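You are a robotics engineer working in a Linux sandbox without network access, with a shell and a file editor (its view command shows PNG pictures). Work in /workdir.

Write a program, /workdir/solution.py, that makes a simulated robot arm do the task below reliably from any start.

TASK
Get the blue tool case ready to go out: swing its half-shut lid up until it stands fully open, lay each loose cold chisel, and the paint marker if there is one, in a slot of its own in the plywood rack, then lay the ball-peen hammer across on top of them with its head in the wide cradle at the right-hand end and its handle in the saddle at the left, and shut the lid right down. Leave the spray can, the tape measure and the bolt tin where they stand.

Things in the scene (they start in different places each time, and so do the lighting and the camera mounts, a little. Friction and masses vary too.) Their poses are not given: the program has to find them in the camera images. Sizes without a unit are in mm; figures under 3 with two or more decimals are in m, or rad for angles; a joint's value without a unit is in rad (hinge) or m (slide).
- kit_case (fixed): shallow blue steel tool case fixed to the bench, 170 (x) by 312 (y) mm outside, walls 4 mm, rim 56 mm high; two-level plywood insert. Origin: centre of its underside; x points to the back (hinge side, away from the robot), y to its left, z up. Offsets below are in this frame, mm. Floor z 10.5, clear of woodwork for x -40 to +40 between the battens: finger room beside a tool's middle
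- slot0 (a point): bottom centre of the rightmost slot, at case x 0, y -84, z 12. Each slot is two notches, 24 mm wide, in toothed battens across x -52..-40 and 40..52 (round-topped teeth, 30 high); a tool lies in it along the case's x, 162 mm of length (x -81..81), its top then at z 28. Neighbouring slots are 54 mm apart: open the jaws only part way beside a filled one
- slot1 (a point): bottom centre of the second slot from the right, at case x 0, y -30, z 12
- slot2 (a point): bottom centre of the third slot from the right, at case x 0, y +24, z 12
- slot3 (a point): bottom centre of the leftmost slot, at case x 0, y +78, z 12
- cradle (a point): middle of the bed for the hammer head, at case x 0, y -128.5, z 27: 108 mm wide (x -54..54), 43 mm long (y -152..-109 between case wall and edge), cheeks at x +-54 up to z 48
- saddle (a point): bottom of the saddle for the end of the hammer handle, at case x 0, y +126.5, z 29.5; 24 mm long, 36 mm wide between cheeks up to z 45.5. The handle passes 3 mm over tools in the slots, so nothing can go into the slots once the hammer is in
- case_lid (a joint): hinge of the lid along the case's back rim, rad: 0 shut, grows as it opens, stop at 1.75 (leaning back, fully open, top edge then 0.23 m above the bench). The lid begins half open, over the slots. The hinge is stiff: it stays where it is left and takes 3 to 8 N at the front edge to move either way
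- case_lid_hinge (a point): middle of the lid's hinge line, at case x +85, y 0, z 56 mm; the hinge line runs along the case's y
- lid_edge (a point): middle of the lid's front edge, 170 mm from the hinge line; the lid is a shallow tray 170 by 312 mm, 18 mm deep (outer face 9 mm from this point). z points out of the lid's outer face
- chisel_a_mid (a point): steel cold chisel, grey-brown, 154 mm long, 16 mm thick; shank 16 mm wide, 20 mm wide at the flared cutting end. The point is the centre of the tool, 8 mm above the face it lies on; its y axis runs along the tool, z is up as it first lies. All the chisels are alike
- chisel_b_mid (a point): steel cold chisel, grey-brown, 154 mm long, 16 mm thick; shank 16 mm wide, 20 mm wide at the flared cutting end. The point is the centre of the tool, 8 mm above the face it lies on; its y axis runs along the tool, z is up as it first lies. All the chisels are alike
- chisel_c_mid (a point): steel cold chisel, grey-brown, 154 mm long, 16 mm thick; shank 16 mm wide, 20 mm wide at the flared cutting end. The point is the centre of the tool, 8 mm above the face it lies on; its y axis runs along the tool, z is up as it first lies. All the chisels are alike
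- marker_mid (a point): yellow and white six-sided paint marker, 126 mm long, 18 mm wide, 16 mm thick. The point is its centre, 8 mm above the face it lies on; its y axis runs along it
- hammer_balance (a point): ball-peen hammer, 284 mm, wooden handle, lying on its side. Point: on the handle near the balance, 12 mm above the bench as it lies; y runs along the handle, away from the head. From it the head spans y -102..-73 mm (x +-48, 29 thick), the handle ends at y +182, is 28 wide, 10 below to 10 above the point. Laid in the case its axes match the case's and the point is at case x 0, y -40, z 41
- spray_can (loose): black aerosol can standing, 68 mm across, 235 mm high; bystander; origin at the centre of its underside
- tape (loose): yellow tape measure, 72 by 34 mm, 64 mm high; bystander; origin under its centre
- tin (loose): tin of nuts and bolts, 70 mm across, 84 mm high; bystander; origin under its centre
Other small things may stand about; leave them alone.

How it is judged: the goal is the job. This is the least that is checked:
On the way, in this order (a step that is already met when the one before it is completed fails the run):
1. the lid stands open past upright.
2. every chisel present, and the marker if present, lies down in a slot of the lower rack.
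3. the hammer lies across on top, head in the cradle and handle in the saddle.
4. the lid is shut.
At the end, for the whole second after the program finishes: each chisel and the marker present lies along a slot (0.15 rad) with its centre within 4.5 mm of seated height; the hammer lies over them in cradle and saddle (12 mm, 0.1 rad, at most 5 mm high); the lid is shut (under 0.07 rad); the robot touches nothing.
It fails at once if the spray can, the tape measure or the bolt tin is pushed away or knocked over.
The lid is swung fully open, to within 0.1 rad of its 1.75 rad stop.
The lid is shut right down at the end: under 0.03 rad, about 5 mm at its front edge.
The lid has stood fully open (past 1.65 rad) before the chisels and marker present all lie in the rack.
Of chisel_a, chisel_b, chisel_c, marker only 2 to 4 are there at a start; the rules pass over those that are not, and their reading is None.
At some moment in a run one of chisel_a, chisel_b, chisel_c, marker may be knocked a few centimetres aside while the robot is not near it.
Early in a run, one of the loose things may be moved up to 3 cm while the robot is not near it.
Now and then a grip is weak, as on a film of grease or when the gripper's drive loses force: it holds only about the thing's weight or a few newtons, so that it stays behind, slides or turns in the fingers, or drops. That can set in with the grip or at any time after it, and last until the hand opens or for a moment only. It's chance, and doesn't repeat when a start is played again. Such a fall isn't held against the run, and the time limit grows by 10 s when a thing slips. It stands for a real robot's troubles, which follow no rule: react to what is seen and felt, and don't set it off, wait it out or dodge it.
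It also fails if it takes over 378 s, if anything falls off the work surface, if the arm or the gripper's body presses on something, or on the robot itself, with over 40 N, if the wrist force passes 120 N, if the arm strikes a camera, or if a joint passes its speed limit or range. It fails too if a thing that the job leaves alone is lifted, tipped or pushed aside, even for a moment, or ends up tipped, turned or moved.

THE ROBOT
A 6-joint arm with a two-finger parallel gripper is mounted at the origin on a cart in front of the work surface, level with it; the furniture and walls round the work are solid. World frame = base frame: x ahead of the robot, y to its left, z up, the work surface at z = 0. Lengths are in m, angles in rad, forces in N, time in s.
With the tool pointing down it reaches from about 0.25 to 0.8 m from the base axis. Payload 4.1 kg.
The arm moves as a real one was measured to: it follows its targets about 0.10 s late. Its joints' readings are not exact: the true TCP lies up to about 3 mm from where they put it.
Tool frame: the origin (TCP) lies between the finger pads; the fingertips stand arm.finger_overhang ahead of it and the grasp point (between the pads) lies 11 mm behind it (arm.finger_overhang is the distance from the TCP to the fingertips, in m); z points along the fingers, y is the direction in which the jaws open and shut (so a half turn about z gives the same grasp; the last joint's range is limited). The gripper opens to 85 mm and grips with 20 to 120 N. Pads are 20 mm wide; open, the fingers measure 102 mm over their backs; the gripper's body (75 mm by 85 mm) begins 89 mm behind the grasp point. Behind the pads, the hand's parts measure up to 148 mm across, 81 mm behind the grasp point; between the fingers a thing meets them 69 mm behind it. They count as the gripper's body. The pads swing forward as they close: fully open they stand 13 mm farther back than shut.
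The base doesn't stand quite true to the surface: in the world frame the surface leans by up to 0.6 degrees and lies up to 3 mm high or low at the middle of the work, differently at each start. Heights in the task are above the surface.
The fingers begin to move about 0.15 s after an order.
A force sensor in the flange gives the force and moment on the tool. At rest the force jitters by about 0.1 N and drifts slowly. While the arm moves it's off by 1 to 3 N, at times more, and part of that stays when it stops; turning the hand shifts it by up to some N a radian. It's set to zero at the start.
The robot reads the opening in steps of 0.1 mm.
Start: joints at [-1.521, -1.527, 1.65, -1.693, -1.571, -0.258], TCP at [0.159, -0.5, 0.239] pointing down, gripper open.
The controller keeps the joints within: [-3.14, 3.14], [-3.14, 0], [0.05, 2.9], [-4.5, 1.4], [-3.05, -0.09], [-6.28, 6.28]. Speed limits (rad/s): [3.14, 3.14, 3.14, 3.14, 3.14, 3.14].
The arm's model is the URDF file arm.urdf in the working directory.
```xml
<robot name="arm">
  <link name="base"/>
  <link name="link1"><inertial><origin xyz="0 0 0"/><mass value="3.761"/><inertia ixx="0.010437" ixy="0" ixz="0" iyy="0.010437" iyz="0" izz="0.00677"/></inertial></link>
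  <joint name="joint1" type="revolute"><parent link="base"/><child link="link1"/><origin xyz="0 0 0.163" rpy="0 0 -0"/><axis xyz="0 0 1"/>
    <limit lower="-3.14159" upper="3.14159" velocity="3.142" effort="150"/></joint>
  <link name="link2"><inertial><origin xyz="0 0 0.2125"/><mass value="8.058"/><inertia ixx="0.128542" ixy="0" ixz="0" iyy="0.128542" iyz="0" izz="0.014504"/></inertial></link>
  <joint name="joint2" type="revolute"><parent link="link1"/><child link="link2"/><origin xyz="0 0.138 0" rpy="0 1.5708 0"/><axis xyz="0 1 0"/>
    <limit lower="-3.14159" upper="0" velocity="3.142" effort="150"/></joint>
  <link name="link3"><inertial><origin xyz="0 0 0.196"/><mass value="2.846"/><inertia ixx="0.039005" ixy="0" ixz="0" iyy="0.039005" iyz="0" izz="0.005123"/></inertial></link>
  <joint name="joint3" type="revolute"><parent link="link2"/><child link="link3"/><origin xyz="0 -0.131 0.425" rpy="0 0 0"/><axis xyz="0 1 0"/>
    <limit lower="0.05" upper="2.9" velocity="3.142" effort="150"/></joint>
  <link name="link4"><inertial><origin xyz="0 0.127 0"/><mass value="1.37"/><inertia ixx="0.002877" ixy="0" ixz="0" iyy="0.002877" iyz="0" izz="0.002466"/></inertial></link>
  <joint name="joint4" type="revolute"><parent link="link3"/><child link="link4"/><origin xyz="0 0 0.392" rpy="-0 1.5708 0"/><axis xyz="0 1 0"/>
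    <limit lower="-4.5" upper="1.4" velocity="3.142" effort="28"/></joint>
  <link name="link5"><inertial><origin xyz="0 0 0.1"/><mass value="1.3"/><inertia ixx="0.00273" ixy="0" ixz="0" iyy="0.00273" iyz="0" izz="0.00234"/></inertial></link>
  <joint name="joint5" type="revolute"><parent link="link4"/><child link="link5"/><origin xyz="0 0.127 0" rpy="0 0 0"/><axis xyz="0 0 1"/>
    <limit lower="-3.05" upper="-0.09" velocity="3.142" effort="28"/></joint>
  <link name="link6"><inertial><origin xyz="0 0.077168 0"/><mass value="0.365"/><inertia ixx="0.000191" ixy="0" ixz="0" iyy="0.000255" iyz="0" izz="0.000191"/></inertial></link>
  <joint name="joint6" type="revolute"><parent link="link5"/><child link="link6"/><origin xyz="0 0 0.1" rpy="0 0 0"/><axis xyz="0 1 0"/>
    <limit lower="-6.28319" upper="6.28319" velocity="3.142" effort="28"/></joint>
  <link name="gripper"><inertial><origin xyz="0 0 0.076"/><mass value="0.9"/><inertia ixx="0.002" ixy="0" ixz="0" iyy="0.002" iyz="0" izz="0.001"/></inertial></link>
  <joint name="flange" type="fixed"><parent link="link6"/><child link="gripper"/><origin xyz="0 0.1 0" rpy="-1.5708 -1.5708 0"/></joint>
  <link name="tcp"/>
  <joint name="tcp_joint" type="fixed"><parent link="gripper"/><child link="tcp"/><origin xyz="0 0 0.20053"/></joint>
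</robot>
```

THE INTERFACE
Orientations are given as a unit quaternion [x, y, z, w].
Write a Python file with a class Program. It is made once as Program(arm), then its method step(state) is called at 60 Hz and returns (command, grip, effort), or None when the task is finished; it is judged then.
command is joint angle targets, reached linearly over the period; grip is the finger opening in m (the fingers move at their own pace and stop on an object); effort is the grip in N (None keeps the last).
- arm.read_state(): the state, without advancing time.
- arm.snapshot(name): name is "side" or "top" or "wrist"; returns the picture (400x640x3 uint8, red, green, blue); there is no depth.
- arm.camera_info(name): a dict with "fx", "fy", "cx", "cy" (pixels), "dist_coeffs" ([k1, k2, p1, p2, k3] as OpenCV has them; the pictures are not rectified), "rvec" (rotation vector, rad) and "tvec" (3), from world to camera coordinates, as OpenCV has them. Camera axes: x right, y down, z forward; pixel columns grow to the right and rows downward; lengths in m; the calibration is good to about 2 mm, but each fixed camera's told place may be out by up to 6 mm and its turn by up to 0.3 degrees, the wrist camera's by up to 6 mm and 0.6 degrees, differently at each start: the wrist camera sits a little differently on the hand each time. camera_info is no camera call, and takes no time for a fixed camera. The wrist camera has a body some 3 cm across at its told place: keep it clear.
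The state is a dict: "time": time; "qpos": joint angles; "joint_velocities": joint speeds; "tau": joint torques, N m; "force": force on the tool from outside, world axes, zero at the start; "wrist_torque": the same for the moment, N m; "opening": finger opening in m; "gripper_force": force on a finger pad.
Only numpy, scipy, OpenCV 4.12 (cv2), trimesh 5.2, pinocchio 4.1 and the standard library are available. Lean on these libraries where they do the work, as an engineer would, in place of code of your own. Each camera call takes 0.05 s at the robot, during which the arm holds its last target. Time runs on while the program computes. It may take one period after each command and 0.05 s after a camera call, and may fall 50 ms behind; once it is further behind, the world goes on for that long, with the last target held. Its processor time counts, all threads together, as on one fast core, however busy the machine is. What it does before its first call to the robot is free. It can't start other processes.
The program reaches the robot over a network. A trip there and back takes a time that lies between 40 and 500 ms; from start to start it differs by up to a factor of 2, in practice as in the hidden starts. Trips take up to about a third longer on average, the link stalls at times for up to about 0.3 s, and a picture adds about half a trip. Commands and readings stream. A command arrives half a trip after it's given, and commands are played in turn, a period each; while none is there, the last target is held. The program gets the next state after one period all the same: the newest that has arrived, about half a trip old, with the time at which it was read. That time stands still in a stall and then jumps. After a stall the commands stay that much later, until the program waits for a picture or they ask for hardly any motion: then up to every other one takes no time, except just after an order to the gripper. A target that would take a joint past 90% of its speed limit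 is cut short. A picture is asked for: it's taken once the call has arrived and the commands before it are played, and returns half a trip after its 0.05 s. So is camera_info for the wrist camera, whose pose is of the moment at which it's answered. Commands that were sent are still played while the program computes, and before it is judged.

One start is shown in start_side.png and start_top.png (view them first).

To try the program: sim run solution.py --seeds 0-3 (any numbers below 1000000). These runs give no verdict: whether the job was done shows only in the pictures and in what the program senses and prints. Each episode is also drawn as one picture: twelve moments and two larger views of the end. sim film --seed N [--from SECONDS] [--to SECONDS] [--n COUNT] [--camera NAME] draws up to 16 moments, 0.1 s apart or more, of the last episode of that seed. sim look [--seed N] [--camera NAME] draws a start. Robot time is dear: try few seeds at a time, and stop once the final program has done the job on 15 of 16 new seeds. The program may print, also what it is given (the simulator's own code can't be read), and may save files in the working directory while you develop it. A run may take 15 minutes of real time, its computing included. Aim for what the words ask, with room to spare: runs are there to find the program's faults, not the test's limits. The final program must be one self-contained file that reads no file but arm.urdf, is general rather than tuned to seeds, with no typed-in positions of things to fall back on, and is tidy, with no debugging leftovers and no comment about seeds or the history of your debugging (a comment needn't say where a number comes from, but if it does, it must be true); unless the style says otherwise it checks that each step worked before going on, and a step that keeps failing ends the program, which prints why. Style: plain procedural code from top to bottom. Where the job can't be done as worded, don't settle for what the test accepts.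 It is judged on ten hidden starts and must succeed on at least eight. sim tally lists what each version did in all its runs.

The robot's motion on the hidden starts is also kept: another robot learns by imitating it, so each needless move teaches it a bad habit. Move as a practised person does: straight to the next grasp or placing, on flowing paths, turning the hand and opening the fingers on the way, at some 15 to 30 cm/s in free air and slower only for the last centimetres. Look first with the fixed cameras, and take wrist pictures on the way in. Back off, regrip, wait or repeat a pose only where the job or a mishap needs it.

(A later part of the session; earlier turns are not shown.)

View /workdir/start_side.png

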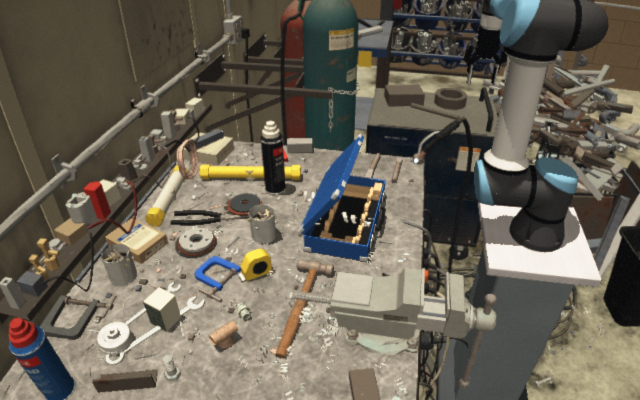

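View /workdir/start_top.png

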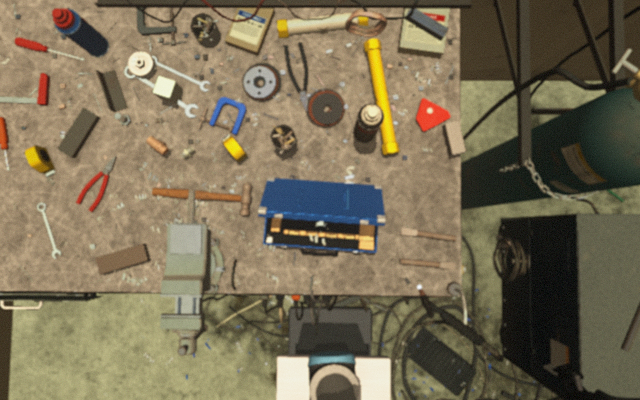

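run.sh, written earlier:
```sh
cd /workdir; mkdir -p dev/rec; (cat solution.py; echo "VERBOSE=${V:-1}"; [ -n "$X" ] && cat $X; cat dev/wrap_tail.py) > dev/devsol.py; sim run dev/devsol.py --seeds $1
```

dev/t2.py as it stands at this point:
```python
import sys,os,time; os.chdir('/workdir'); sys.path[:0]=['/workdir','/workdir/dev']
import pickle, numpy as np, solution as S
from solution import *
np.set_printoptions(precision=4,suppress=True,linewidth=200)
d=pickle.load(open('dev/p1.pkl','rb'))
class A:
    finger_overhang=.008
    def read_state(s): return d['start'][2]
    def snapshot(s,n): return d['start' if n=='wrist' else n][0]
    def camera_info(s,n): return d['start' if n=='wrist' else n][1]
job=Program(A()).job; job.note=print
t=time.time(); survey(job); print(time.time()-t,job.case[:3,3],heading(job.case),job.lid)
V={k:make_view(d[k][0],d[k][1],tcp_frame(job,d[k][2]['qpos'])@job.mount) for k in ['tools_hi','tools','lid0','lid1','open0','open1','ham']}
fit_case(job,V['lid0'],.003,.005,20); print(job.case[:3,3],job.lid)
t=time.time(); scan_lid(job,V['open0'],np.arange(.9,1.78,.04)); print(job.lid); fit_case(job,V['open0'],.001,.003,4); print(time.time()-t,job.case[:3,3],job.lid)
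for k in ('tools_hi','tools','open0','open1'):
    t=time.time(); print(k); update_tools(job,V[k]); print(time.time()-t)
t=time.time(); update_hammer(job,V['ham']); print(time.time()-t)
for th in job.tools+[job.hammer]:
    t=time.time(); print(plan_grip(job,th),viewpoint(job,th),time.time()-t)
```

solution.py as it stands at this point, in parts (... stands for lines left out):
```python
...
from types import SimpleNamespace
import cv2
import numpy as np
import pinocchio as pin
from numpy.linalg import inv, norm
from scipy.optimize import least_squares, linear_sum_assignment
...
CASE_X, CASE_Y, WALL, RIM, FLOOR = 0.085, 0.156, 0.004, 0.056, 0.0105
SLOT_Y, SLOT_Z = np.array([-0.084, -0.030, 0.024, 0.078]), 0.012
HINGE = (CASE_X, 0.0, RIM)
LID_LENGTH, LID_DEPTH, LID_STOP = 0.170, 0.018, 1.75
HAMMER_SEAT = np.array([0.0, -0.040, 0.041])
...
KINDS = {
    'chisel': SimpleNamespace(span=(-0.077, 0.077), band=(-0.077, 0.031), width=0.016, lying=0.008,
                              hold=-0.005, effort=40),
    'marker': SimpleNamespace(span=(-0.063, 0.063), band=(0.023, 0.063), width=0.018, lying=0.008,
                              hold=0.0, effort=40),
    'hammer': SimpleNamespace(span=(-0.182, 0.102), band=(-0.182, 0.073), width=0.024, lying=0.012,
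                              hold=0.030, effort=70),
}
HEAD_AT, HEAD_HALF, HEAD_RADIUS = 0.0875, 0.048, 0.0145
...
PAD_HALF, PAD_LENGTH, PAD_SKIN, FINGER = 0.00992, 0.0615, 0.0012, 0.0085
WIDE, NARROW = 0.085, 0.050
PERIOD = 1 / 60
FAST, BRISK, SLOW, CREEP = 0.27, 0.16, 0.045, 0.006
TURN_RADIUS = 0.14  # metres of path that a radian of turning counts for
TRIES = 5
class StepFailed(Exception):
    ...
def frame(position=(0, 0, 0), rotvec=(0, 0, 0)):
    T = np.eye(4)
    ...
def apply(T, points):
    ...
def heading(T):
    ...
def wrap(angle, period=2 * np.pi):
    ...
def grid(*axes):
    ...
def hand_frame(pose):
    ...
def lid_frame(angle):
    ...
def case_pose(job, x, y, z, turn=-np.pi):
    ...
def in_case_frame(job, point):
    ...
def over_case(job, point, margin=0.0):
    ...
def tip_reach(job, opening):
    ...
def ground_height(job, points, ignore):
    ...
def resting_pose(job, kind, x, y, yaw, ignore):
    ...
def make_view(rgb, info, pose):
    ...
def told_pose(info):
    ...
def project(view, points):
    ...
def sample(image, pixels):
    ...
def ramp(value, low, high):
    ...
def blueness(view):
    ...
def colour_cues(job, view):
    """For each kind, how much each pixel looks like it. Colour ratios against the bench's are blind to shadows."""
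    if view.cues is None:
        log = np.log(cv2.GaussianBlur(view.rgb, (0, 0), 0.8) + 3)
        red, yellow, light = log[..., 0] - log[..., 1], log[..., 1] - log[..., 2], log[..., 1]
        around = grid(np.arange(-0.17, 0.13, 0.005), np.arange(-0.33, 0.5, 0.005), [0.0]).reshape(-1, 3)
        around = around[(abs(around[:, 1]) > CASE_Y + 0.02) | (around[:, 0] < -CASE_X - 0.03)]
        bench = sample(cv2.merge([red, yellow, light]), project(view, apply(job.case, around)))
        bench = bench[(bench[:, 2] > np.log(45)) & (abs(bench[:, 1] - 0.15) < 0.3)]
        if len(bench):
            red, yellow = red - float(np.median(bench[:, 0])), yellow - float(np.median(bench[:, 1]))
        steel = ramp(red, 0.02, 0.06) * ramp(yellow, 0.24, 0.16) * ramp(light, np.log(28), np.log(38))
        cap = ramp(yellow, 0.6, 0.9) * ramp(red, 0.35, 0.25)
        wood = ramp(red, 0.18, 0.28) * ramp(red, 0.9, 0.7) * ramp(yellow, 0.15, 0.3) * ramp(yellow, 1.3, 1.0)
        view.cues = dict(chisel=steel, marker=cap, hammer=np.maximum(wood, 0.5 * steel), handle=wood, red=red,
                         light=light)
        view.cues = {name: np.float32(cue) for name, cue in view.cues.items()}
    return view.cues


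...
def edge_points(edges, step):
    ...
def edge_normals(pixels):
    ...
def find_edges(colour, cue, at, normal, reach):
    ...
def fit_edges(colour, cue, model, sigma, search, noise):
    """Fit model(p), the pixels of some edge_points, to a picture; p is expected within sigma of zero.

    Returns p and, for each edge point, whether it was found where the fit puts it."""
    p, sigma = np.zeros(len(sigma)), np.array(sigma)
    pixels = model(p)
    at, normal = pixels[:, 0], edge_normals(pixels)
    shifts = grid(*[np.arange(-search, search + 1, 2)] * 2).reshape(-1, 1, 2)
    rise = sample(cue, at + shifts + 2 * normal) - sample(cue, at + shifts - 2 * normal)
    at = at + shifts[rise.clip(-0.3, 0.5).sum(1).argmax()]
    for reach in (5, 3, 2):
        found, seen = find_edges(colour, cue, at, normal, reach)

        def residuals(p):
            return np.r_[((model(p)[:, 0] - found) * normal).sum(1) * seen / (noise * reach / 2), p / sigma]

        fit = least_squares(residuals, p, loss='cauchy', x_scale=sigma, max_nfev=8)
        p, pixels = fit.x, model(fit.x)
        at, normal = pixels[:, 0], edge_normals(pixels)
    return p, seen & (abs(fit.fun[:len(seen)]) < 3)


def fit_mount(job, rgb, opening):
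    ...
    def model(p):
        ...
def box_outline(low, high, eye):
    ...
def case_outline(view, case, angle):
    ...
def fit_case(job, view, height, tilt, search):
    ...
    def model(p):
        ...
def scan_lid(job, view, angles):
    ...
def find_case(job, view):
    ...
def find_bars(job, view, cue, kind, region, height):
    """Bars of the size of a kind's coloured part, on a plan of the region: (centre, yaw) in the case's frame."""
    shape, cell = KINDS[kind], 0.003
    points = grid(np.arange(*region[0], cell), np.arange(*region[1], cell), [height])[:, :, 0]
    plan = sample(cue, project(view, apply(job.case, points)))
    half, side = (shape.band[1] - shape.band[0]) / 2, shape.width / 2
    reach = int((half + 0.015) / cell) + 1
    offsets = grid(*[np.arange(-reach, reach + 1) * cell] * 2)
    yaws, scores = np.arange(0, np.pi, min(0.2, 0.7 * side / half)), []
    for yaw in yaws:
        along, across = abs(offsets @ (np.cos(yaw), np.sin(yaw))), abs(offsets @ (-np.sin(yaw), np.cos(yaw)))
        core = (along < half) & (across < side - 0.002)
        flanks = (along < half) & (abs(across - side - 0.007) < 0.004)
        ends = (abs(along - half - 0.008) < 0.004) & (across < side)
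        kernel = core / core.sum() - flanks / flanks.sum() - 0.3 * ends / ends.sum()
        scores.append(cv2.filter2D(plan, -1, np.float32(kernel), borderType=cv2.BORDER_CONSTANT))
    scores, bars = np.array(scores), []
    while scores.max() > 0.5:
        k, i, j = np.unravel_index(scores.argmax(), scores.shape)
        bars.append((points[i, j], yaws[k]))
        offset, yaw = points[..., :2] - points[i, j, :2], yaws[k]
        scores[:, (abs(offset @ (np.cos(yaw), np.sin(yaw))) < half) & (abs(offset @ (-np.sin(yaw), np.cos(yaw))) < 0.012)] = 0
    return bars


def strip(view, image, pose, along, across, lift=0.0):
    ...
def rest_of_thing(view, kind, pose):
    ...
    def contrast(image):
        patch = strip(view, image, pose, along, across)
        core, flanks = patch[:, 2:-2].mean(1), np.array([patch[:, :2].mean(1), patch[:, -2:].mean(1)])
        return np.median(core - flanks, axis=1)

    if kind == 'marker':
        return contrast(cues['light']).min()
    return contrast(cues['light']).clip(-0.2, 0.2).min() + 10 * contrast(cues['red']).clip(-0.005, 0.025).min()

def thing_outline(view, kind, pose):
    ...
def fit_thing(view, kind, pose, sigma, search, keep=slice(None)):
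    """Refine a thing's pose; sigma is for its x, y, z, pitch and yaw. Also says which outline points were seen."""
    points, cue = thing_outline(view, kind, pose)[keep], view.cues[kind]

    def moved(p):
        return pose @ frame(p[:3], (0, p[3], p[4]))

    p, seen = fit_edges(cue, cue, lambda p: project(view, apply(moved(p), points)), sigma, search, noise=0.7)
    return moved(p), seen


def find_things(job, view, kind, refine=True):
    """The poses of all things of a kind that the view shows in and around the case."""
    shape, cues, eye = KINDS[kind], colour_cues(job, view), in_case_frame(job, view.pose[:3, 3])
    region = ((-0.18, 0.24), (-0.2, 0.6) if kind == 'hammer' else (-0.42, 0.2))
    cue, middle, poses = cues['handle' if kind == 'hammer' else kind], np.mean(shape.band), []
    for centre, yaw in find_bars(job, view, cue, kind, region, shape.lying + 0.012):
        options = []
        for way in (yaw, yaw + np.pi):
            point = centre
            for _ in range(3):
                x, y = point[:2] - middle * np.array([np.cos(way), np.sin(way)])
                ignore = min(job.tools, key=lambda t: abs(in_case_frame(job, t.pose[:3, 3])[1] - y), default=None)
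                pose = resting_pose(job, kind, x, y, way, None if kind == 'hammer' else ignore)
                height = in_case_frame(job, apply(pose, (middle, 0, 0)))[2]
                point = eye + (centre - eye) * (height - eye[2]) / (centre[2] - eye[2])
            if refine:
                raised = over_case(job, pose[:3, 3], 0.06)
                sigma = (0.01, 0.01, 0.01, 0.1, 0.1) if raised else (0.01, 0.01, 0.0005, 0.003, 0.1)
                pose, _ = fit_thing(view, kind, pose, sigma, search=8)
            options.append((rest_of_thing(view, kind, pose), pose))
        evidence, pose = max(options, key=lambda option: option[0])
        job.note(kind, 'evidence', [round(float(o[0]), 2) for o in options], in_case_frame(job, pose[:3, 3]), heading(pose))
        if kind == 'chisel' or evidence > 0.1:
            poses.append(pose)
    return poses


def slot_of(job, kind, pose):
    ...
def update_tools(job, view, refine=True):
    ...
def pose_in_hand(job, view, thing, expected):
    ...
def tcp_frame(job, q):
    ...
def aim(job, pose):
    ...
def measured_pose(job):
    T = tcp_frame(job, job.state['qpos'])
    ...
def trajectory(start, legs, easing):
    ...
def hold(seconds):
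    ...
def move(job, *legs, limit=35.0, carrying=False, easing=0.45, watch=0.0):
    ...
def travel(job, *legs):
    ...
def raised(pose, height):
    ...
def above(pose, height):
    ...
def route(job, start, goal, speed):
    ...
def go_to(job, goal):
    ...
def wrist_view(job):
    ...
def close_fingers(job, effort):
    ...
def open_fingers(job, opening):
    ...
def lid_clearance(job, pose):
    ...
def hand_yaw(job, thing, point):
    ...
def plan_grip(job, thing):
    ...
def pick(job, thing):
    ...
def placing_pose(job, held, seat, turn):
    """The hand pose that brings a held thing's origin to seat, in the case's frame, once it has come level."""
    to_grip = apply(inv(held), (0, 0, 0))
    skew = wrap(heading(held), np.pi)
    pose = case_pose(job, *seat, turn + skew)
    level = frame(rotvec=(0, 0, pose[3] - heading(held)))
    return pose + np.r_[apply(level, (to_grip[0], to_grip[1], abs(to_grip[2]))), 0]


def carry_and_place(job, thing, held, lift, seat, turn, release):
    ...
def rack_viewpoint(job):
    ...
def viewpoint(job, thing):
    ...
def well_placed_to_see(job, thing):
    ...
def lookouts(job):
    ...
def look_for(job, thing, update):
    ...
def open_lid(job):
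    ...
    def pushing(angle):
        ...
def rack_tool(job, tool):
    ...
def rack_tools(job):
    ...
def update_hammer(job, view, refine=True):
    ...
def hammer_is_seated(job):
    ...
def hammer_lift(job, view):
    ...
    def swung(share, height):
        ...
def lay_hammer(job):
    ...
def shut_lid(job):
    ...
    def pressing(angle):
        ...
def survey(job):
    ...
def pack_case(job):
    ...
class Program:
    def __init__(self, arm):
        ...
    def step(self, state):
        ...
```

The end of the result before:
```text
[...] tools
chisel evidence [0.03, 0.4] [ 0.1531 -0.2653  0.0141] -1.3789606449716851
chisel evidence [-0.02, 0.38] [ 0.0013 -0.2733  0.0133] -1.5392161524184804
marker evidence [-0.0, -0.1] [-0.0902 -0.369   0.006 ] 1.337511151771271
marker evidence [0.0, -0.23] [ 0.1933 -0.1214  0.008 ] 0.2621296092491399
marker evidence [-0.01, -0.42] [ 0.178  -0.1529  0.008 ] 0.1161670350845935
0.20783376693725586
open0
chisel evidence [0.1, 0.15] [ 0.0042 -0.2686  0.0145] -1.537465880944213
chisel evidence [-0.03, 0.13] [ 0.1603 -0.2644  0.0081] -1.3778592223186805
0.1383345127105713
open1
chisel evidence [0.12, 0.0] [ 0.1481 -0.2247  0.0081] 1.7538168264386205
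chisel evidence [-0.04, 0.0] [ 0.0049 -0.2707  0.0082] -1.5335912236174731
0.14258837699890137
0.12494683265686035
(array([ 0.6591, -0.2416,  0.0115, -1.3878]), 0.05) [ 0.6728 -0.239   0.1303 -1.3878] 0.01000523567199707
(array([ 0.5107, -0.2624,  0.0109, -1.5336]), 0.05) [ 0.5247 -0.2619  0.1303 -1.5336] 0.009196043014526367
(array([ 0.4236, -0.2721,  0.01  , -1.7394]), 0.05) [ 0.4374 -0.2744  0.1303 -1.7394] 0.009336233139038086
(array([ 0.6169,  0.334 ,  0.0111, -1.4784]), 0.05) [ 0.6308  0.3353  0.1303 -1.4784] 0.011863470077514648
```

```bash
cd /workdir; cat > dev/ed.py <<'E'
def rep(*pairs):
    s=open('/workdir/solution.py').read()
    for a,b in pairs:
        assert s.count(a)==1,(s.count(a),a)
        s=s.replace(a,b)
    open('/workdir/solution.py','w').write(s)
E
cd dev; python3 - <<'E'
from ed import rep
rep(("""            return np.r_[((model(p)[:, 0] - found) * normal).sum(1) * seen / (noise * reach / 2), p / sigma]

        fit = least_squares(residuals, p, loss='cauchy', x_scale=sigma, max_nfev=8)
""","""            miss = ((model(p)[:, 0] - found) * normal).sum(1) * seen / (noise * reach / 2)
            return np.r_[np.sign(miss) * np.sqrt(np.log1p(miss ** 2)), p / sigma]  # Cauchy loss, but not on the prior

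        fit = least_squares(residuals, p, x_scale=sigma, ftol=1e-3, max_nfev=8)
"""),
("abs(fit.fun[:len(seen)]) < 3)","abs(fit.fun[:len(seen)]) < 1.5)"),
("""    p, seen = fit_edges(cue, cue, lambda p: project(view, apply(moved(p), points)), sigma, search, noise=0.7)
""","""    def model(p):  # p[5], in mm, takes up the bleeding of colour across the outline
        return project(view, apply(moved(p), points + p[5] * (points[:, 2:] - points[:, :1])))

    p, seen = fit_edges(cue, cue, model, (*sigma, 0.5), search, noise=0.7)
"""),
("cap = ramp(yellow, 0.6, 0.9) * ramp(red, 0.35, 0.25)","cap = ramp(yellow, 0.6, 0.9)"),
("""        return np.median(core - flanks, axis=1)

    if kind == 'marker':
        return contrast(cues['light']).min()
    return contrast(cues['light']).clip(-0.2, 0.2).min() + 10 * contrast(cues['red']).clip(-0.005, 0.025).min()
""","""        return core - flanks

    light = contrast(cues['light'])
    stands_out = np.median(abs(light).min(0) * (light.max(0) > 0))  # the edge of a shadow shows on one side only
    if kind == 'marker':
        return stands_out - strip(view, cues['marker'], pose, along, across).mean()
    return min(stands_out, 0.2) + 10 * np.median(contrast(cues['red']), axis=1).clip(-0.005, 0.025).min()
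"""),
("""            if refine:
                raised = over_case(job, pose[:3, 3], 0.06)
                sigma = (0.01, 0.01, 0.01, 0.1, 0.1) if raised else (0.01, 0.01, 0.0005, 0.003, 0.1)
                pose, _ = fit_thing(view, kind, pose, sigma, search=8)
            options.append((rest_of_thing(view, kind, pose), pose))
        evidence, pose = max(options, key=lambda option: option[0])
        job.note(kind, 'evidence', [round(float(o[0]), 2) for o in options], in_case_frame(job, pose[:3, 3]), heading(pose))
        if kind == 'chisel' or evidence > 0.1:
""","""            whole = True
            if refine:
                propped = in_case_frame(job, pose[:3, 3])[2] > shape.lying + 0.002
                sigma = (0.01, 0.01, 0.004, 0.04, 0.1) if propped else (0.01, 0.01, 0.0003, 0.002, 0.1)
                pose, seen = fit_thing(view, kind, pose, sigma, search=8)
                whole = seen.mean() > 0.5 and seen[8:16].mean() > 0.3 and (kind == 'hammer' or seen[:8].mean() > 0.3)
            options.append((rest_of_thing(view, kind, pose), pose, whole))
        evidence, pose, whole = max(options, key=lambda option: option[0])
        job.note(kind, 'evidence', [round(float(o[0]), 2) for o in options], whole, in_case_frame(job, pose[:3, 3]), heading(pose))
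        if whole and (kind == 'chisel' or evidence > 0.1):
"""))
E
python3 t2.py
```

```text
chisel evidence [0.02, 0.31] True [ 0.158  -0.2645  0.008 ] -1.3898171932824703
chisel evidence [-0.05, 0.16] True [ 0.002  -0.2715  0.008 ] -1.5972246006886117
marker evidence [0.02, 0.32] True [-0.0744 -0.2849  0.008 ] -1.8564838599445475
marker evidence [0.03, 0.03] True [ 0.2257 -0.0936  0.008 ] -1.6564838599472604
hammer evidence [0.0, 0.94] True [0.0385 0.3679 0.012 ] -1.477660330537011
0.29401516914367676 [0.5337 0.0028 0.    ] -0.11489120634405012 1.0352876919101153
[0.5348 0.0034 0.0008] 1.046182567990057
1.7400000000000007
0.03446626663208008 [0.5342 0.0023 0.0003] 1.7602133640304318
tools_hi
chisel evidence [0.02, 0.38] True [ 0.1554 -0.2639  0.0081] -1.376625170366435
chisel evidence [0.01, 0.36] True [ 0.0008 -0.2728  0.0081] -1.5415579429207318
marker evidence [0.01, 0.4] True [-0.0797 -0.2845  0.008 ] -1.7817410509319864
marker evidence [0.03, -0.57] False [ 0.1821 -0.1285  0.008 ] 0.21627111155936085
0.17527079582214355
tools
chisel evidence [0.05, 0.39] True [ 0.1551 -0.2633  0.0082] -1.3771949928690834
chisel evidence [0.02, 0.37] True [ 0.0003 -0.2716  0.0082] -1.5397922708796854
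marker evidence [0.02, 0.15] True [-0.0792 -0.284   0.008 ] -1.8071509444383151
marker evidence [-0.01, 0.09] False [ 0.2734 -0.0902  0.008 ] -2.8673315302178026
marker evidence [0.02, -0.07] False [ 0.1784 -0.1544  0.008 ] 0.1472028618762238
0.2048509120941162
open0
chisel evidence [0.25, 0.16] False [-0.0035 -0.2234  0.0364] 1.6288373954294848
chisel evidence [0.11, 0.1] False [ 0.1468 -0.2202  0.008 ] 1.7628833203219783
0.1333928108215332
open1
chisel evidence [0.12, 0.0] False [ 0.1482 -0.2248  0.008 ] 1.7566449799379982
chisel evidence [-0.0, 0.0] False [ 0.0049 -0.271   0.008 ] -1.5354292248318522
0.13989567756652832
0.13555526733398438
(array([ 0.6601, -0.2708,  0.0116, -1.3772]), 0.05) [ 0.6738 -0.2681  0.1303 -1.3772] 0.010482311248779297
(array([ 0.5061, -0.2629,  0.0109, -1.5398]), 0.05) [ 0.5201 -0.2625  0.1303 -1.5398] 0.009354829788208008
(array([ 0.4259, -0.272 ,  0.0103, -1.8072]), 0.05) [ 0.4395 -0.2752  0.1303 -1.8072] 0.009827136993408203
(array([ 0.6169,  0.334 ,  0.0111, -1.4777]), 0.05) [ 0.6308  0.3353  0.1303 -1.4777] 0.012690305709838867
```

```bash
cd /workdir/dev; python3 - <<'E'
from ed import rep
rep(("apply(level, (to_grip[0], to_grip[1], abs(to_grip[2])))","apply(level, to_grip)"))
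E
bash run.sh 0
```

```text
seed 0: ran (17.52 s, 0.74 s of it while the program computed)
  peaks (forces smoothed over 0.04 s; joint_speed as a share of its limit): {'wrist_N': 12.63, 'joint_speed': 0.53}
  printed:
    0.0 chisel evidence [0.04, 0.33] True [ 0.158  -0.2615  0.008 ] -1.3893730421693635
    0.0 chisel evidence [-0.05, 0.2] True [ 0.002  -0.2715  0.008 ] -1.5967804495755675
    0.0 chisel evidence [0.05, 0.09] True [-0.1759 -0.3412  0.008 ] -1.7004841532780024
    0.0 marker evidence [0.05, 0.09] True [-0.083  -0.2843  0.008 ] -1.6560397088341516
    0.0 marker evidence [0.03, 0.03] True [ 0.2282 -0.1796  0.008 ] 1.4855529447556421
    0.0 hammer evidence [0.0, 0.92] True [0.0385 0.3679 0.012 ] -1.4772161794239858
    7.2 lid 1.745846466355157 [ 0.5341  0.0024 -0.0002] [ 0.0032 -0.0051 -0.1065]
    9.8 chisel evidence [0.0, 0.36] True [ 0.0003 -0.2705  0.0082] -1.541224300038151
    9.8 chisel evidence [0.0, 0.24] False [ 0.0082 -0.3729  0.008 ] -3.135214613673495
    9.8 chisel evidence [0.11, 0.05] False [-0.0046 -0.3714  0.008 ] 0.010984572258268346
    9.8 marker evidence [0.09, 0.33] True [-0.08   -0.2821  0.008 ] -1.796394762387968
    11.7 chisel evidence [0.07, 0.41] True [ 0.1567 -0.2637  0.0081] -1.3803210447313377
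    11.7 chisel evidence [0.01, 0.33] True [ 0.0018 -0.2719  0.0081] -1.5418403310725202
    11.7 marker evidence [0.01, 0.4] True [-0.0786 -0.2839  0.008 ] -1.7909638572885813
    11.7 marker evidence [0.01, 0.08] True [ 0.2641 -0.0959  0.008 ] -2.78950351133252
    13.8 chisel evidence [0.13, 0.36] True [ 0.1609 -0.2646  0.008 ] -1.3815378447735558
    13.8 chisel evidence [0.25, 0.38] True [ 0.0056 -0.2722  0.0081] -1.5409971384483088
    13.8 marker evidence [0.0, 0.17] True [-0.0749 -0.2835  0.008 ] -1.7973410528984506
    Giving up: cannot find the chisel.
    dev/rec/000_1773.pkl
seed 0 drawn, picture: /workdir/pics/film_4_0.png
1 run
```

```bash
cd /workdir/dev; for s in $(seq 24 59); do f=$(sim look --seed $s --camera top | awk '{print $2}'); mv $f top_$s.png; done
python3 - <<'E'
from ed import rep
rep(("""        bars.append((points[i, j], yaws[k]))
""","""        bars.append((points[i, j], yaws[k]))
        job.note('bar', kind, round(float(scores.max()), 2))
"""),
("""            whole = True
""","""            if kind == 'marker':  # the cap is too short to give a good heading; the barrel does
                turns = [pose @ frame((middle, 0, 0), (0, 0, turn)) @ frame((-middle, 0, 0))
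                         for turn in np.linspace(-0.24, 0.24, 13)]
                pose = max(turns, key=lambda turned: rest_of_thing(view, kind, turned))
            whole = True
"""),
("""                sigma = (0.01, 0.01, 0.004, 0.04, 0.1) if propped else (0.01, 0.01, 0.0003, 0.002, 0.1)
""","""                sigma = (0.01, 0.01, *((0.004, 0.04) if propped else (0.0003, 0.002)), 0.03)
"""))
E
cat > t3.py <<'E'
import sys,os,time; os.chdir('/workdir'); sys.path[:0]=['/workdir','/workdir/dev']
import pickle, numpy as np, solution as S
from solution import *
np.set_printoptions(precision=3,suppress=True,linewidth=200)
d=pickle.load(open('dev/p1.pkl','rb'))
class A:
    finger_overhang=.008
    def read_state(s): return d['start'][2]
o=[]
for s in range(60):
    job=Program(A()).job; N=[]; job.note=lambda *a:N.append(a)
    im=cv2.imread(f'dev/top_{s}.png')[...,::-1].copy(); v=make_view(im,d['top'][1],told_pose(d['top'][1]))
    find_case(job,v); update_tools(job,v,False); update_hammer(job,v,False)
    bars=[n[2] for n in N if n[0]=='bar']; ev=[n for n in N if n[1]=='evidence']
    print(s,job.case[:2,3],'%.2f %.2f'%(heading(job.case),job.lid),' | '.join('%s %.2f %s x%.2f'%(e[0][0],b,e[2],e[4][0]) for b,e in zip(bars,ev)))
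    b=cv2.resize(im,None,fx=1.1,fy=1.1)
    for t in job.tools+[job.hammer]:
        if t.pose is not None: a,c=np.int32(project(v,apply(t.pose,[[x,0,0] for x in KINDS[t.kind].span]))*1.1); cv2.arrowedLine(b,tuple(a),tuple(c),(0,255,0) if t.kind!='marker' else (255,0,255),1,tipLength=.1)
    o.append(b[170:330,140:520])
cv2.imwrite('dev/m.png',np.vstack([np.hstack(o[i*5:i*5+5]) for i in range(12)])[...,::-1])
E
python3 t3.py
```

View /workdir/dev/m.png

```text
0 [0.534 0.003] -0.11 1.03 c 0.95 [-0.02, 0.32] x0.16 | c 0.94 [-0.05, 0.2] x0.00 | m 0.87 [0.06, 0.46] x-0.08 | m 0.76 [0.04, 0.58] x0.24 | h 0.73 [0.0, 0.92] x0.04
1 [0.544 0.055] 0.02 0.99 c 0.94 [-0.01, 0.25] x0.14 | m 0.85 [0.07, 0.42] x-0.11 | m 0.73 [0.05, 0.09] x0.23 | h 0.76 [0.0, 0.97] x0.09
2 [0.548 0.039] 0.04 0.80 c 0.94 [0.04, 0.28] x0.12 | m 0.88 [0.05, 0.46] x-0.12 | h 0.69 [0.0, 0.93] x0.08
3 [0.561 0.022] 0.11 0.78 c 0.96 [0.25, -0.04] x0.09 | c 0.94 [0.03, 0.2] x-0.14 | m 0.89 [0.05, 0.55] x-0.06 | m 0.52 [0.02, 0.46] x0.25 | h 0.72 [0.0, 0.88] x0.12
4 [0.53  0.059] -0.00 0.97 c 0.94 [0.02, 0.17] x-0.11 | c 0.94 [0.02, 0.24] x0.05 | m 0.88 [0.06, 0.38] x-0.03 | h 0.73 [0.0, 0.98] x0.04
5 [0.53  0.028] 0.00 0.98 c 0.96 [0.02, 0.19] x0.14 | c 0.95 [0.15, 0.07] x-0.02 | m 0.85 [0.06, 0.3] x-0.09 | m 0.54 [0.04, 0.36] x0.24 | h 0.71 [0.0, 0.91] x0.07
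6 [ 0.563 -0.121] 0.10 0.87 c 0.95 [0.07, 0.27] x-0.05 | c 0.93 [-0.01, 0.23] x-0.14 | m 0.83 [0.02, 0.39] x0.09 | h 0.50 [0.0, 0.43] x0.11
7 [0.545 0.044] -0.09 1.03 c 0.95 [0.01, 0.27] x0.00 | c 0.94 [0.07, 0.18] x0.10 | c 0.89 [0.28, 0.0] x-0.07 | m 0.90 [0.04, 0.46] x0.18 | m 0.89 [0.03, 0.09] x0.24 | h 0.80 [0.0, 0.92] x0.06
8 [0.538 0.024] -0.04 0.92 c 0.96 [0.04, 0.11] x-0.09 | c 0.93 [0.15, 0.27] x0.16 | m 0.52 [0.04, 0.52] x0.23 | h 0.73 [0.0, 0.97] x0.06
9 [ 0.55  -0.004] 0.08 0.87 c 0.96 [-0.0, 0.25] x0.09 | c 0.94 [-0.05, 0.1] x-0.06 | m 0.52 [0.02, 0.89] x0.24 | h 0.74 [0.0, 0.97] x0.11
10 [0.546 0.069] -0.06 1.08 c 0.95 [0.01, 0.22] x0.16 | m 0.83 [0.04, 0.26] x0.23 | m 0.82 [0.46, 0.49] x0.08 | h 0.61 [0.0, 0.96] x0.05
11 [0.511 0.045] -0.10 0.97 c 0.96 [-0.02, 0.28] x0.08 | c 0.92 [-0.0, 0.3] x0.17 | m 0.95 [0.04, 0.39] x0.24 | m 0.93 [0.06, 0.6] x0.01 | h 0.78 [0.0, 0.99] x0.06
12 [0.531 0.065] -0.10 0.84 c 0.96 [-0.01, 0.24] x0.17 | m 0.97 [0.04, 0.66] x0.23 | m 0.82 [0.5, 0.45] x0.09 | h 0.75 [0.0, 0.95] x0.08
13 [0.56  0.003] 0.07 0.75 c 0.93 [0.0, 0.23] x0.11 | c 0.56 [-0.05, 0.38] x-0.05 | m 0.90 [0.07, 0.46] x-0.12 | h 0.71 [0.0, 0.97] x0.11
14 [0.535 0.02 ] 0.12 1.00 c 0.97 [0.27, 0.03] x0.02 | c 0.96 [0.01, 0.25] x0.10 | m 0.89 [0.05, 0.39] x-0.15 | m 0.52 [0.02, 0.6] x0.23 | h 0.71 [0.0, 0.97] x0.08
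15 [0.533 0.03 ] 0.10 0.79 c 0.93 [-0.03, 0.25] x-0.05 | c 0.93 [-0.02, 0.22] x0.03 | c 0.92 [0.12, 0.12] x-0.14 | h 0.64 [0.0, 0.87] x0.12
16 [0.555 0.032] -0.10 1.02 c 0.96 [0.01, 0.27] x0.08 | c 0.91 [0.15, -0.04] x-0.09 | m 0.51 [0.02, -0.11] x0.18 | m 0.50 [0.04, 0.33] x0.23 | h 0.72 [0.0, 0.98] x0.04
17 [0.625 0.001] -0.06 0.06 c 0.95 [-0.01, 0.25] x-0.01 | c 0.95 [0.18, -0.02] x0.07 | c 0.53 [0.05, 0.03] x0.23 | m 0.89 [0.06, 0.52] x-0.07 | m 0.55 [0.05, 0.14] x0.18 | h 0.69 [0.0, 0.95] x-0.02
18 [0.526 0.014] 0.03 0.86 c 0.96 [0.01, 0.17] x-0.11 | c 0.95 [-0.04, 0.25] x-0.02 | c 0.94 [0.22, -0.03] x0.06 | m 0.89 [0.02, 0.53] x0.13 | m 0.53 [0.04, 0.33] x0.24 | h 0.70 [0.0, 0.93] x0.11
19 [0.559 0.053] -0.05 1.04 c 0.95 [0.29, -0.0] x-0.02 | m 0.84 [0.48, 0.51] x0.05 | m 0.50 [0.01, 0.64] x0.24 | h 0.62 [0.0, 0.71] x0.05
20 [0.522 0.066] 0.01 0.79 c 0.95 [0.02, 0.13] x0.16 | c 0.89 [-0.03, 0.23] x0.00 | c 0.86 [0.14, 0.02] x-0.07 | m 0.98 [0.04, 0.34] x0.24 | m 0.69 [0.05, 0.32] x0.08 | h 0.72 [0.0, 0.97] x0.09
21 [0.523 0.042] -0.08 0.97 c 0.97 [-0.01, 0.27] x-0.11 | c 0.96 [0.29, -0.05] x0.06 | c 0.94 [0.03, 0.32] x0.15 | m 0.86 [0.08, 0.47] x-0.02 | h 0.59 [0.0, 0.95] x0.06
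22 [0.543 0.036] -0.07 0.96 c 0.95 [0.15, 0.15] x0.05 | m 0.87 [0.04, 0.4] x0.12 | m 0.52 [0.01, 1.19] x0.25 | h 0.72 [0.0, 0.96] x0.03
23 [0.573 0.064] 0.04 0.63 c 0.95 [-0.01, 0.2] x0.09 | m 0.90 [0.06, 0.53] x-0.07 | m 0.55 [0.09, 0.2] x0.20 | h 0.75 [0.0, 0.92] x0.09
24 [0.541 0.013] -0.00 0.93 c 0.97 [0.18, -0.02] x0.14 | c 0.95 [0.03, 0.14] x0.05 | c 0.94 [0.22, 0.28] x-0.01 | m 0.81 [0.08, 0.32] x-0.10 | m 0.61 [0.03, 0.16] x0.21 | h 0.79 [0.0, 0.93] x0.10
25 [0.549 0.039] -0.06 0.79 c 0.92 [0.28, -0.05] x0.05 | c 0.88 [0.07, 0.17] x0.14 | m 0.52 [0.07, -0.08] x0.18 | h 0.69 [0.0, 0.96] x0.07
26 [0.543 0.046] 0.11 0.80 c 0.96 [0.01, 0.29] x-0.06 | c 0.95 [0.01, 0.28] x0.09 | c 0.93 [0.09, 0.01] x-0.15 | m 0.83 [0.3, 0.48] x0.01 | h 0.71 [0.0, 0.78] x0.10
27 [0.539 0.06 ] -0.10 1.03 c 0.96 [0.02, 0.3] x0.01 | c 0.95 [0.03, 0.16] x0.09 | c 0.94 [0.29, 0.18] x0.17 | m 0.94 [0.04, 0.41] x0.24 | h 0.74 [0.0, 0.85] x0.07
28 [0.554 0.066] -0.09 0.79 c 0.95 [0.21, 0.28] x0.16 | c 0.94 [0.02, 0.15] x-0.00 | m 0.85 [0.05, 0.44] x-0.09 | m 0.52 [0.04, 0.03] x0.23 | h 0.73 [0.0, 0.99] x0.05
29 [0.513 0.018] -0.03 0.99 c 0.96 [0.04, 0.26] x0.07 | c 0.95 [0.3, 0.03] x-0.01 | c 0.95 [-0.02, 0.13] x0.15 | m 0.79 [0.04, 0.04] x0.23 | h 0.69 [0.0, 0.82] x0.08
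30 [0.534 0.047] -0.09 0.94 c 0.94 [-0.01, 0.15] x0.09 | c 0.93 [0.13, 0.02] x0.01 | c 0.92 [-0.03, 0.23] x0.18 | c 0.51 [-0.05, -0.05] x-0.17 | m 0.84 [0.06, 0.39] x-0.08 | m 0.60 [0.05, 0.17] x0.24 | h 0.69 [0.0, 0.93] x0.07
31 [0.558 0.015] -0.01 0.99 c 0.95 [-0.05, 0.16] x0.03 | c 0.94 [0.04, 0.14] x-0.13 | m 0.86 [0.06, 0.44] x-0.04 | m 0.53 [0.02, 0.32] x0.24 | h 0.79 [0.0, 0.96] x0.08
32 [0.536 0.05 ] 0.09 0.80 c 0.95 [0.28, 0.05] x-0.14 | c 0.94 [0.0, 0.29] x0.02 | m 0.82 [0.06, 0.34] x-0.05 | h 0.76 [0.0, 0.97] x0.10
33 [0.514 0.021] -0.05 0.96 c 0.94 [-0.0, 0.31] x0.07 | m 0.86 [0.06, 0.39] x-0.01 | m 0.76 [0.03, 0.15] x0.24 | h 0.74 [0.0, 0.86] x0.06
34 [0.531 0.048] 0.07 0.90 c 0.96 [0.21, -0.04] x0.14 | c 0.94 [-0.0, 0.27] x0.06 | c 0.79 [0.03, 0.02] x0.14 | m 0.92 [0.03, 0.31] x0.23 | h 0.62 [0.0, 0.94] x0.12
35 [0.529 0.032] 0.11 0.78 c 0.93 [-0.0, 0.22] x-0.05 | m 0.83 [0.02, 0.48] x0.11 | h 0.62 [0.0, 0.94] x0.11
36 [0.513 0.03 ] 0.09 0.84 c 0.95 [-0.0, 0.29] x-0.04 | c 0.93 [0.22, -0.04] x0.12 | h 0.69 [0.0, 0.97] x0.11
37 [0.528 0.032] -0.08 1.05 c 0.95 [-0.03, 0.17] x-0.09 | c 0.93 [0.03, 0.24] x0.15 | m 0.90 [0.06, 0.47] x-0.01 | m 0.57 [0.03, 0.03] x0.21 | h 0.73 [0.0, 0.94] x0.06
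38 [0.52  0.009] 0.04 1.11 c 0.98 [0.23, -0.02] x-0.13 | c 0.95 [-0.02, 0.19] x0.05 | c 0.92 [0.0, 0.19] x-0.04 | m 0.52 [0.02, -0.16] x0.18 | h 0.70 [0.0, 0.98] x0.10
39 [ 0.535 -0.006] 0.02 1.07 c 0.95 [0.01, 0.24] x0.16 | c 0.95 [0.04, 0.11] x-0.10 | m 0.97 [0.04, 0.2] x0.24 | h 0.70 [0.0, 0.92] x0.09
40 [0.534 0.018] -0.10 1.10 c 0.96 [0.27, -0.04] x0.15 | c 0.95 [0.0, 0.2] x-0.10 | m 0.65 [0.03, 0.09] x0.22 | h 0.67 [0.0, 0.91] x0.05
41 [0.538 0.044] 0.08 1.06 c 0.93 [0.19, 0.0] x-0.07 | c 0.92 [0.04, 0.15] x-0.16 | c 0.90 [-0.03, 0.07] x0.01 | c 0.52 [-0.04, 0.01] x0.17 | m 0.75 [0.03, 0.5] x0.08 | m 0.51 [0.06, 0.28] x0.20 | h 0.72 [0.0, 0.95] x0.08
42 [0.577 0.036] 0.02 0.12 c 0.95 [-0.01, 0.32] x-0.17 | c 0.94 [-0.02, 0.31] x-0.02 | c 0.92 [0.08, 0.01] x-0.10 | c 0.54 [-0.01, -0.04] x0.21 | m 0.86 [0.02, 0.43] x0.05 | m 0.69 [-0.06, -0.24] x0.26 | h 0.68 [0.0, 0.89] x0.02
43 [0.531 0.028] 0.04 1.02 c 0.95 [0.01, 0.21] x0.15 | c 0.94 [0.1, 0.24] x0.07 | c 0.92 [0.15, -0.01] x-0.10 | m 0.85 [0.07, 0.41] x-0.01 | m 0.85 [0.04, 0.04] x0.23 | h 0.74 [0.0, 0.89] x0.11
44 [0.554 0.017] 0.07 0.78 c 0.94 [0.05, 0.28] x0.02 | c 0.93 [0.02, 0.23] x0.10 | m 0.88 [0.06, 0.55] x-0.14 | m 0.53 [0.04, 0.32] x0.25 | h 0.73 [0.0, 0.95] x0.08
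45 [0.528 0.036] 0.10 0.93 c 0.92 [-0.0, 0.24] x-0.13 | c 0.91 [0.07, 0.04] x-0.05 | m 0.92 [0.11, 0.56] x0.11 | m 0.51 [0.02, 0.53] x0.25 | h 0.76 [0.0, 0.98] x0.10
46 [0.538 0.013] 0.02 0.91 c 0.95 [0.22, 0.02] x0.07 | c 0.95 [0.03, 0.29] x0.15 | m 0.94 [0.03, 0.22] x0.24 | m 0.86 [0.05, 0.43] x-0.02 | h 0.75 [0.0, 0.96] x0.09
47 [0.53 0.01] 0.01 0.81 c 0.95 [-0.03, 0.21] x0.15 | c 0.94 [0.01, 0.24] x0.07 | m 0.97 [0.04, 0.62] x0.24 | m 0.93 [0.06, 0.52] x-0.01 | h 0.72 [0.0, 0.94] x0.09
48 [0.521 0.025] 0.07 0.98 c 0.95 [-0.02, 0.23] x-0.04 | m 0.87 [0.07, 0.56] x0.04 | h 0.74 [0.0, 0.92] x0.10
49 [0.531 0.008] -0.12 0.94 c 0.95 [0.37, -0.04] x0.16 | c 0.94 [-0.02, 0.15] x-0.08 | m 0.87 [0.05, 0.52] x0.00 | m 0.83 [0.04, 0.26] x0.23 | h 0.70 [0.0, 0.95] x0.05
50 [0.522 0.02 ] -0.12 0.82 c 0.95 [0.24, 0.19] x0.17 | c 0.94 [0.02, 0.2] x0.08 | c 0.92 [-0.02, 0.16] x-0.07 | m 0.93 [0.04, 0.43] x0.24 | m 0.89 [0.05, 0.52] x0.01 | h 0.73 [0.0, 0.95] x0.05
51 [0.567 0.05 ] -0.11 0.77 c 0.97 [0.01, 0.11] x-0.10 | c 0.96 [0.06, 0.37] x-0.01 | m 0.89 [0.29, 0.45] x0.06 | h 0.78 [0.0, 0.93] x0.03
52 [0.541 0.04 ] -0.10 0.93 c 0.96 [0.07, 0.12] x-0.07 | c 0.96 [0.01, 0.32] x0.15 | c 0.93 [0.15, 0.04] x0.07 | c 0.60 [0.08, 0.09] x-0.17 | m 0.64 [0.09, 0.25] x0.22 | h 0.70 [0.0, 0.98] x0.03
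53 [ 0.525 -0.007] -0.01 1.03 c 0.97 [0.05, 0.36] x-0.01 | c 0.96 [0.18, -0.02] x-0.09 | m 0.91 [0.04, 0.32] x0.23 | m 0.90 [0.02, 0.54] x0.14 | h 0.72 [0.0, 0.8] x0.09
54 [0.619 0.013] -0.03 0.11 c 0.87 [-0.01, 0.02] x-0.17 | c 0.52 [0.0, -0.03] x0.20 | m 0.79 [0.06, 0.45] x-0.03 | m 0.75 [0.02, -0.02] x0.22 | m 0.60 [-0.01, -0.29] x0.22 | m 0.50 [0.04, 0.42] x0.12 | h 0.63 [0.0, 0.75] x-0.01
55 [0.524 0.052] 0.04 0.91 c 0.97 [-0.02, 0.23] x-0.10 | c 0.94 [0.3, 0.05] x-0.01 | c 0.94 [-0.01, 0.28] x0.14 | m 0.89 [0.04, 0.55] x0.07 | m 0.68 [0.04, 0.35] x0.23 | h 0.77 [0.0, 0.94] x0.09
56 [0.553 0.057] -0.07 0.86 c 0.95 [-0.02, 0.18] x0.06 | c 0.94 [-0.0, 0.21] x-0.02 | m 0.90 [0.06, 0.43] x0.14 | h 0.75 [0.0, 0.99] x0.03
57 [0.502 0.023] 0.03 0.84 c 0.97 [0.04, 0.28] x0.06 | c 0.96 [0.01, 0.32] x0.14 | c 0.96 [0.26, 0.08] x-0.02 | m 0.89 [0.08, 0.42] x-0.10 | m 0.85 [0.04, 0.43] x0.23 | h 0.72 [0.0, 0.81] x0.13
Traceback (most recent call last):
  File "/workdir/dev/t3.py", line 13, in <module>
    find_case(job,v); update_tools(job,v,False); update_hammer(job,v,False)
    ~~~~~~~~~^^^^^^^
  File "/workdir/solution.py", line 324, in find_case
    fit_case(job, view, height=1e-4, tilt=1e-4, search=4)
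    ~~~~~~~~^^^^^^^^^^^^^^^^^^^^^^^^^^^^^^^^^^^^^^^^^^^^^
  File "/workdir/solution.py", line 294, in fit_case
    raise StepFailed('the outline of the case does not match the picture')
solution.StepFailed: the outline of the case does not match the picture
```

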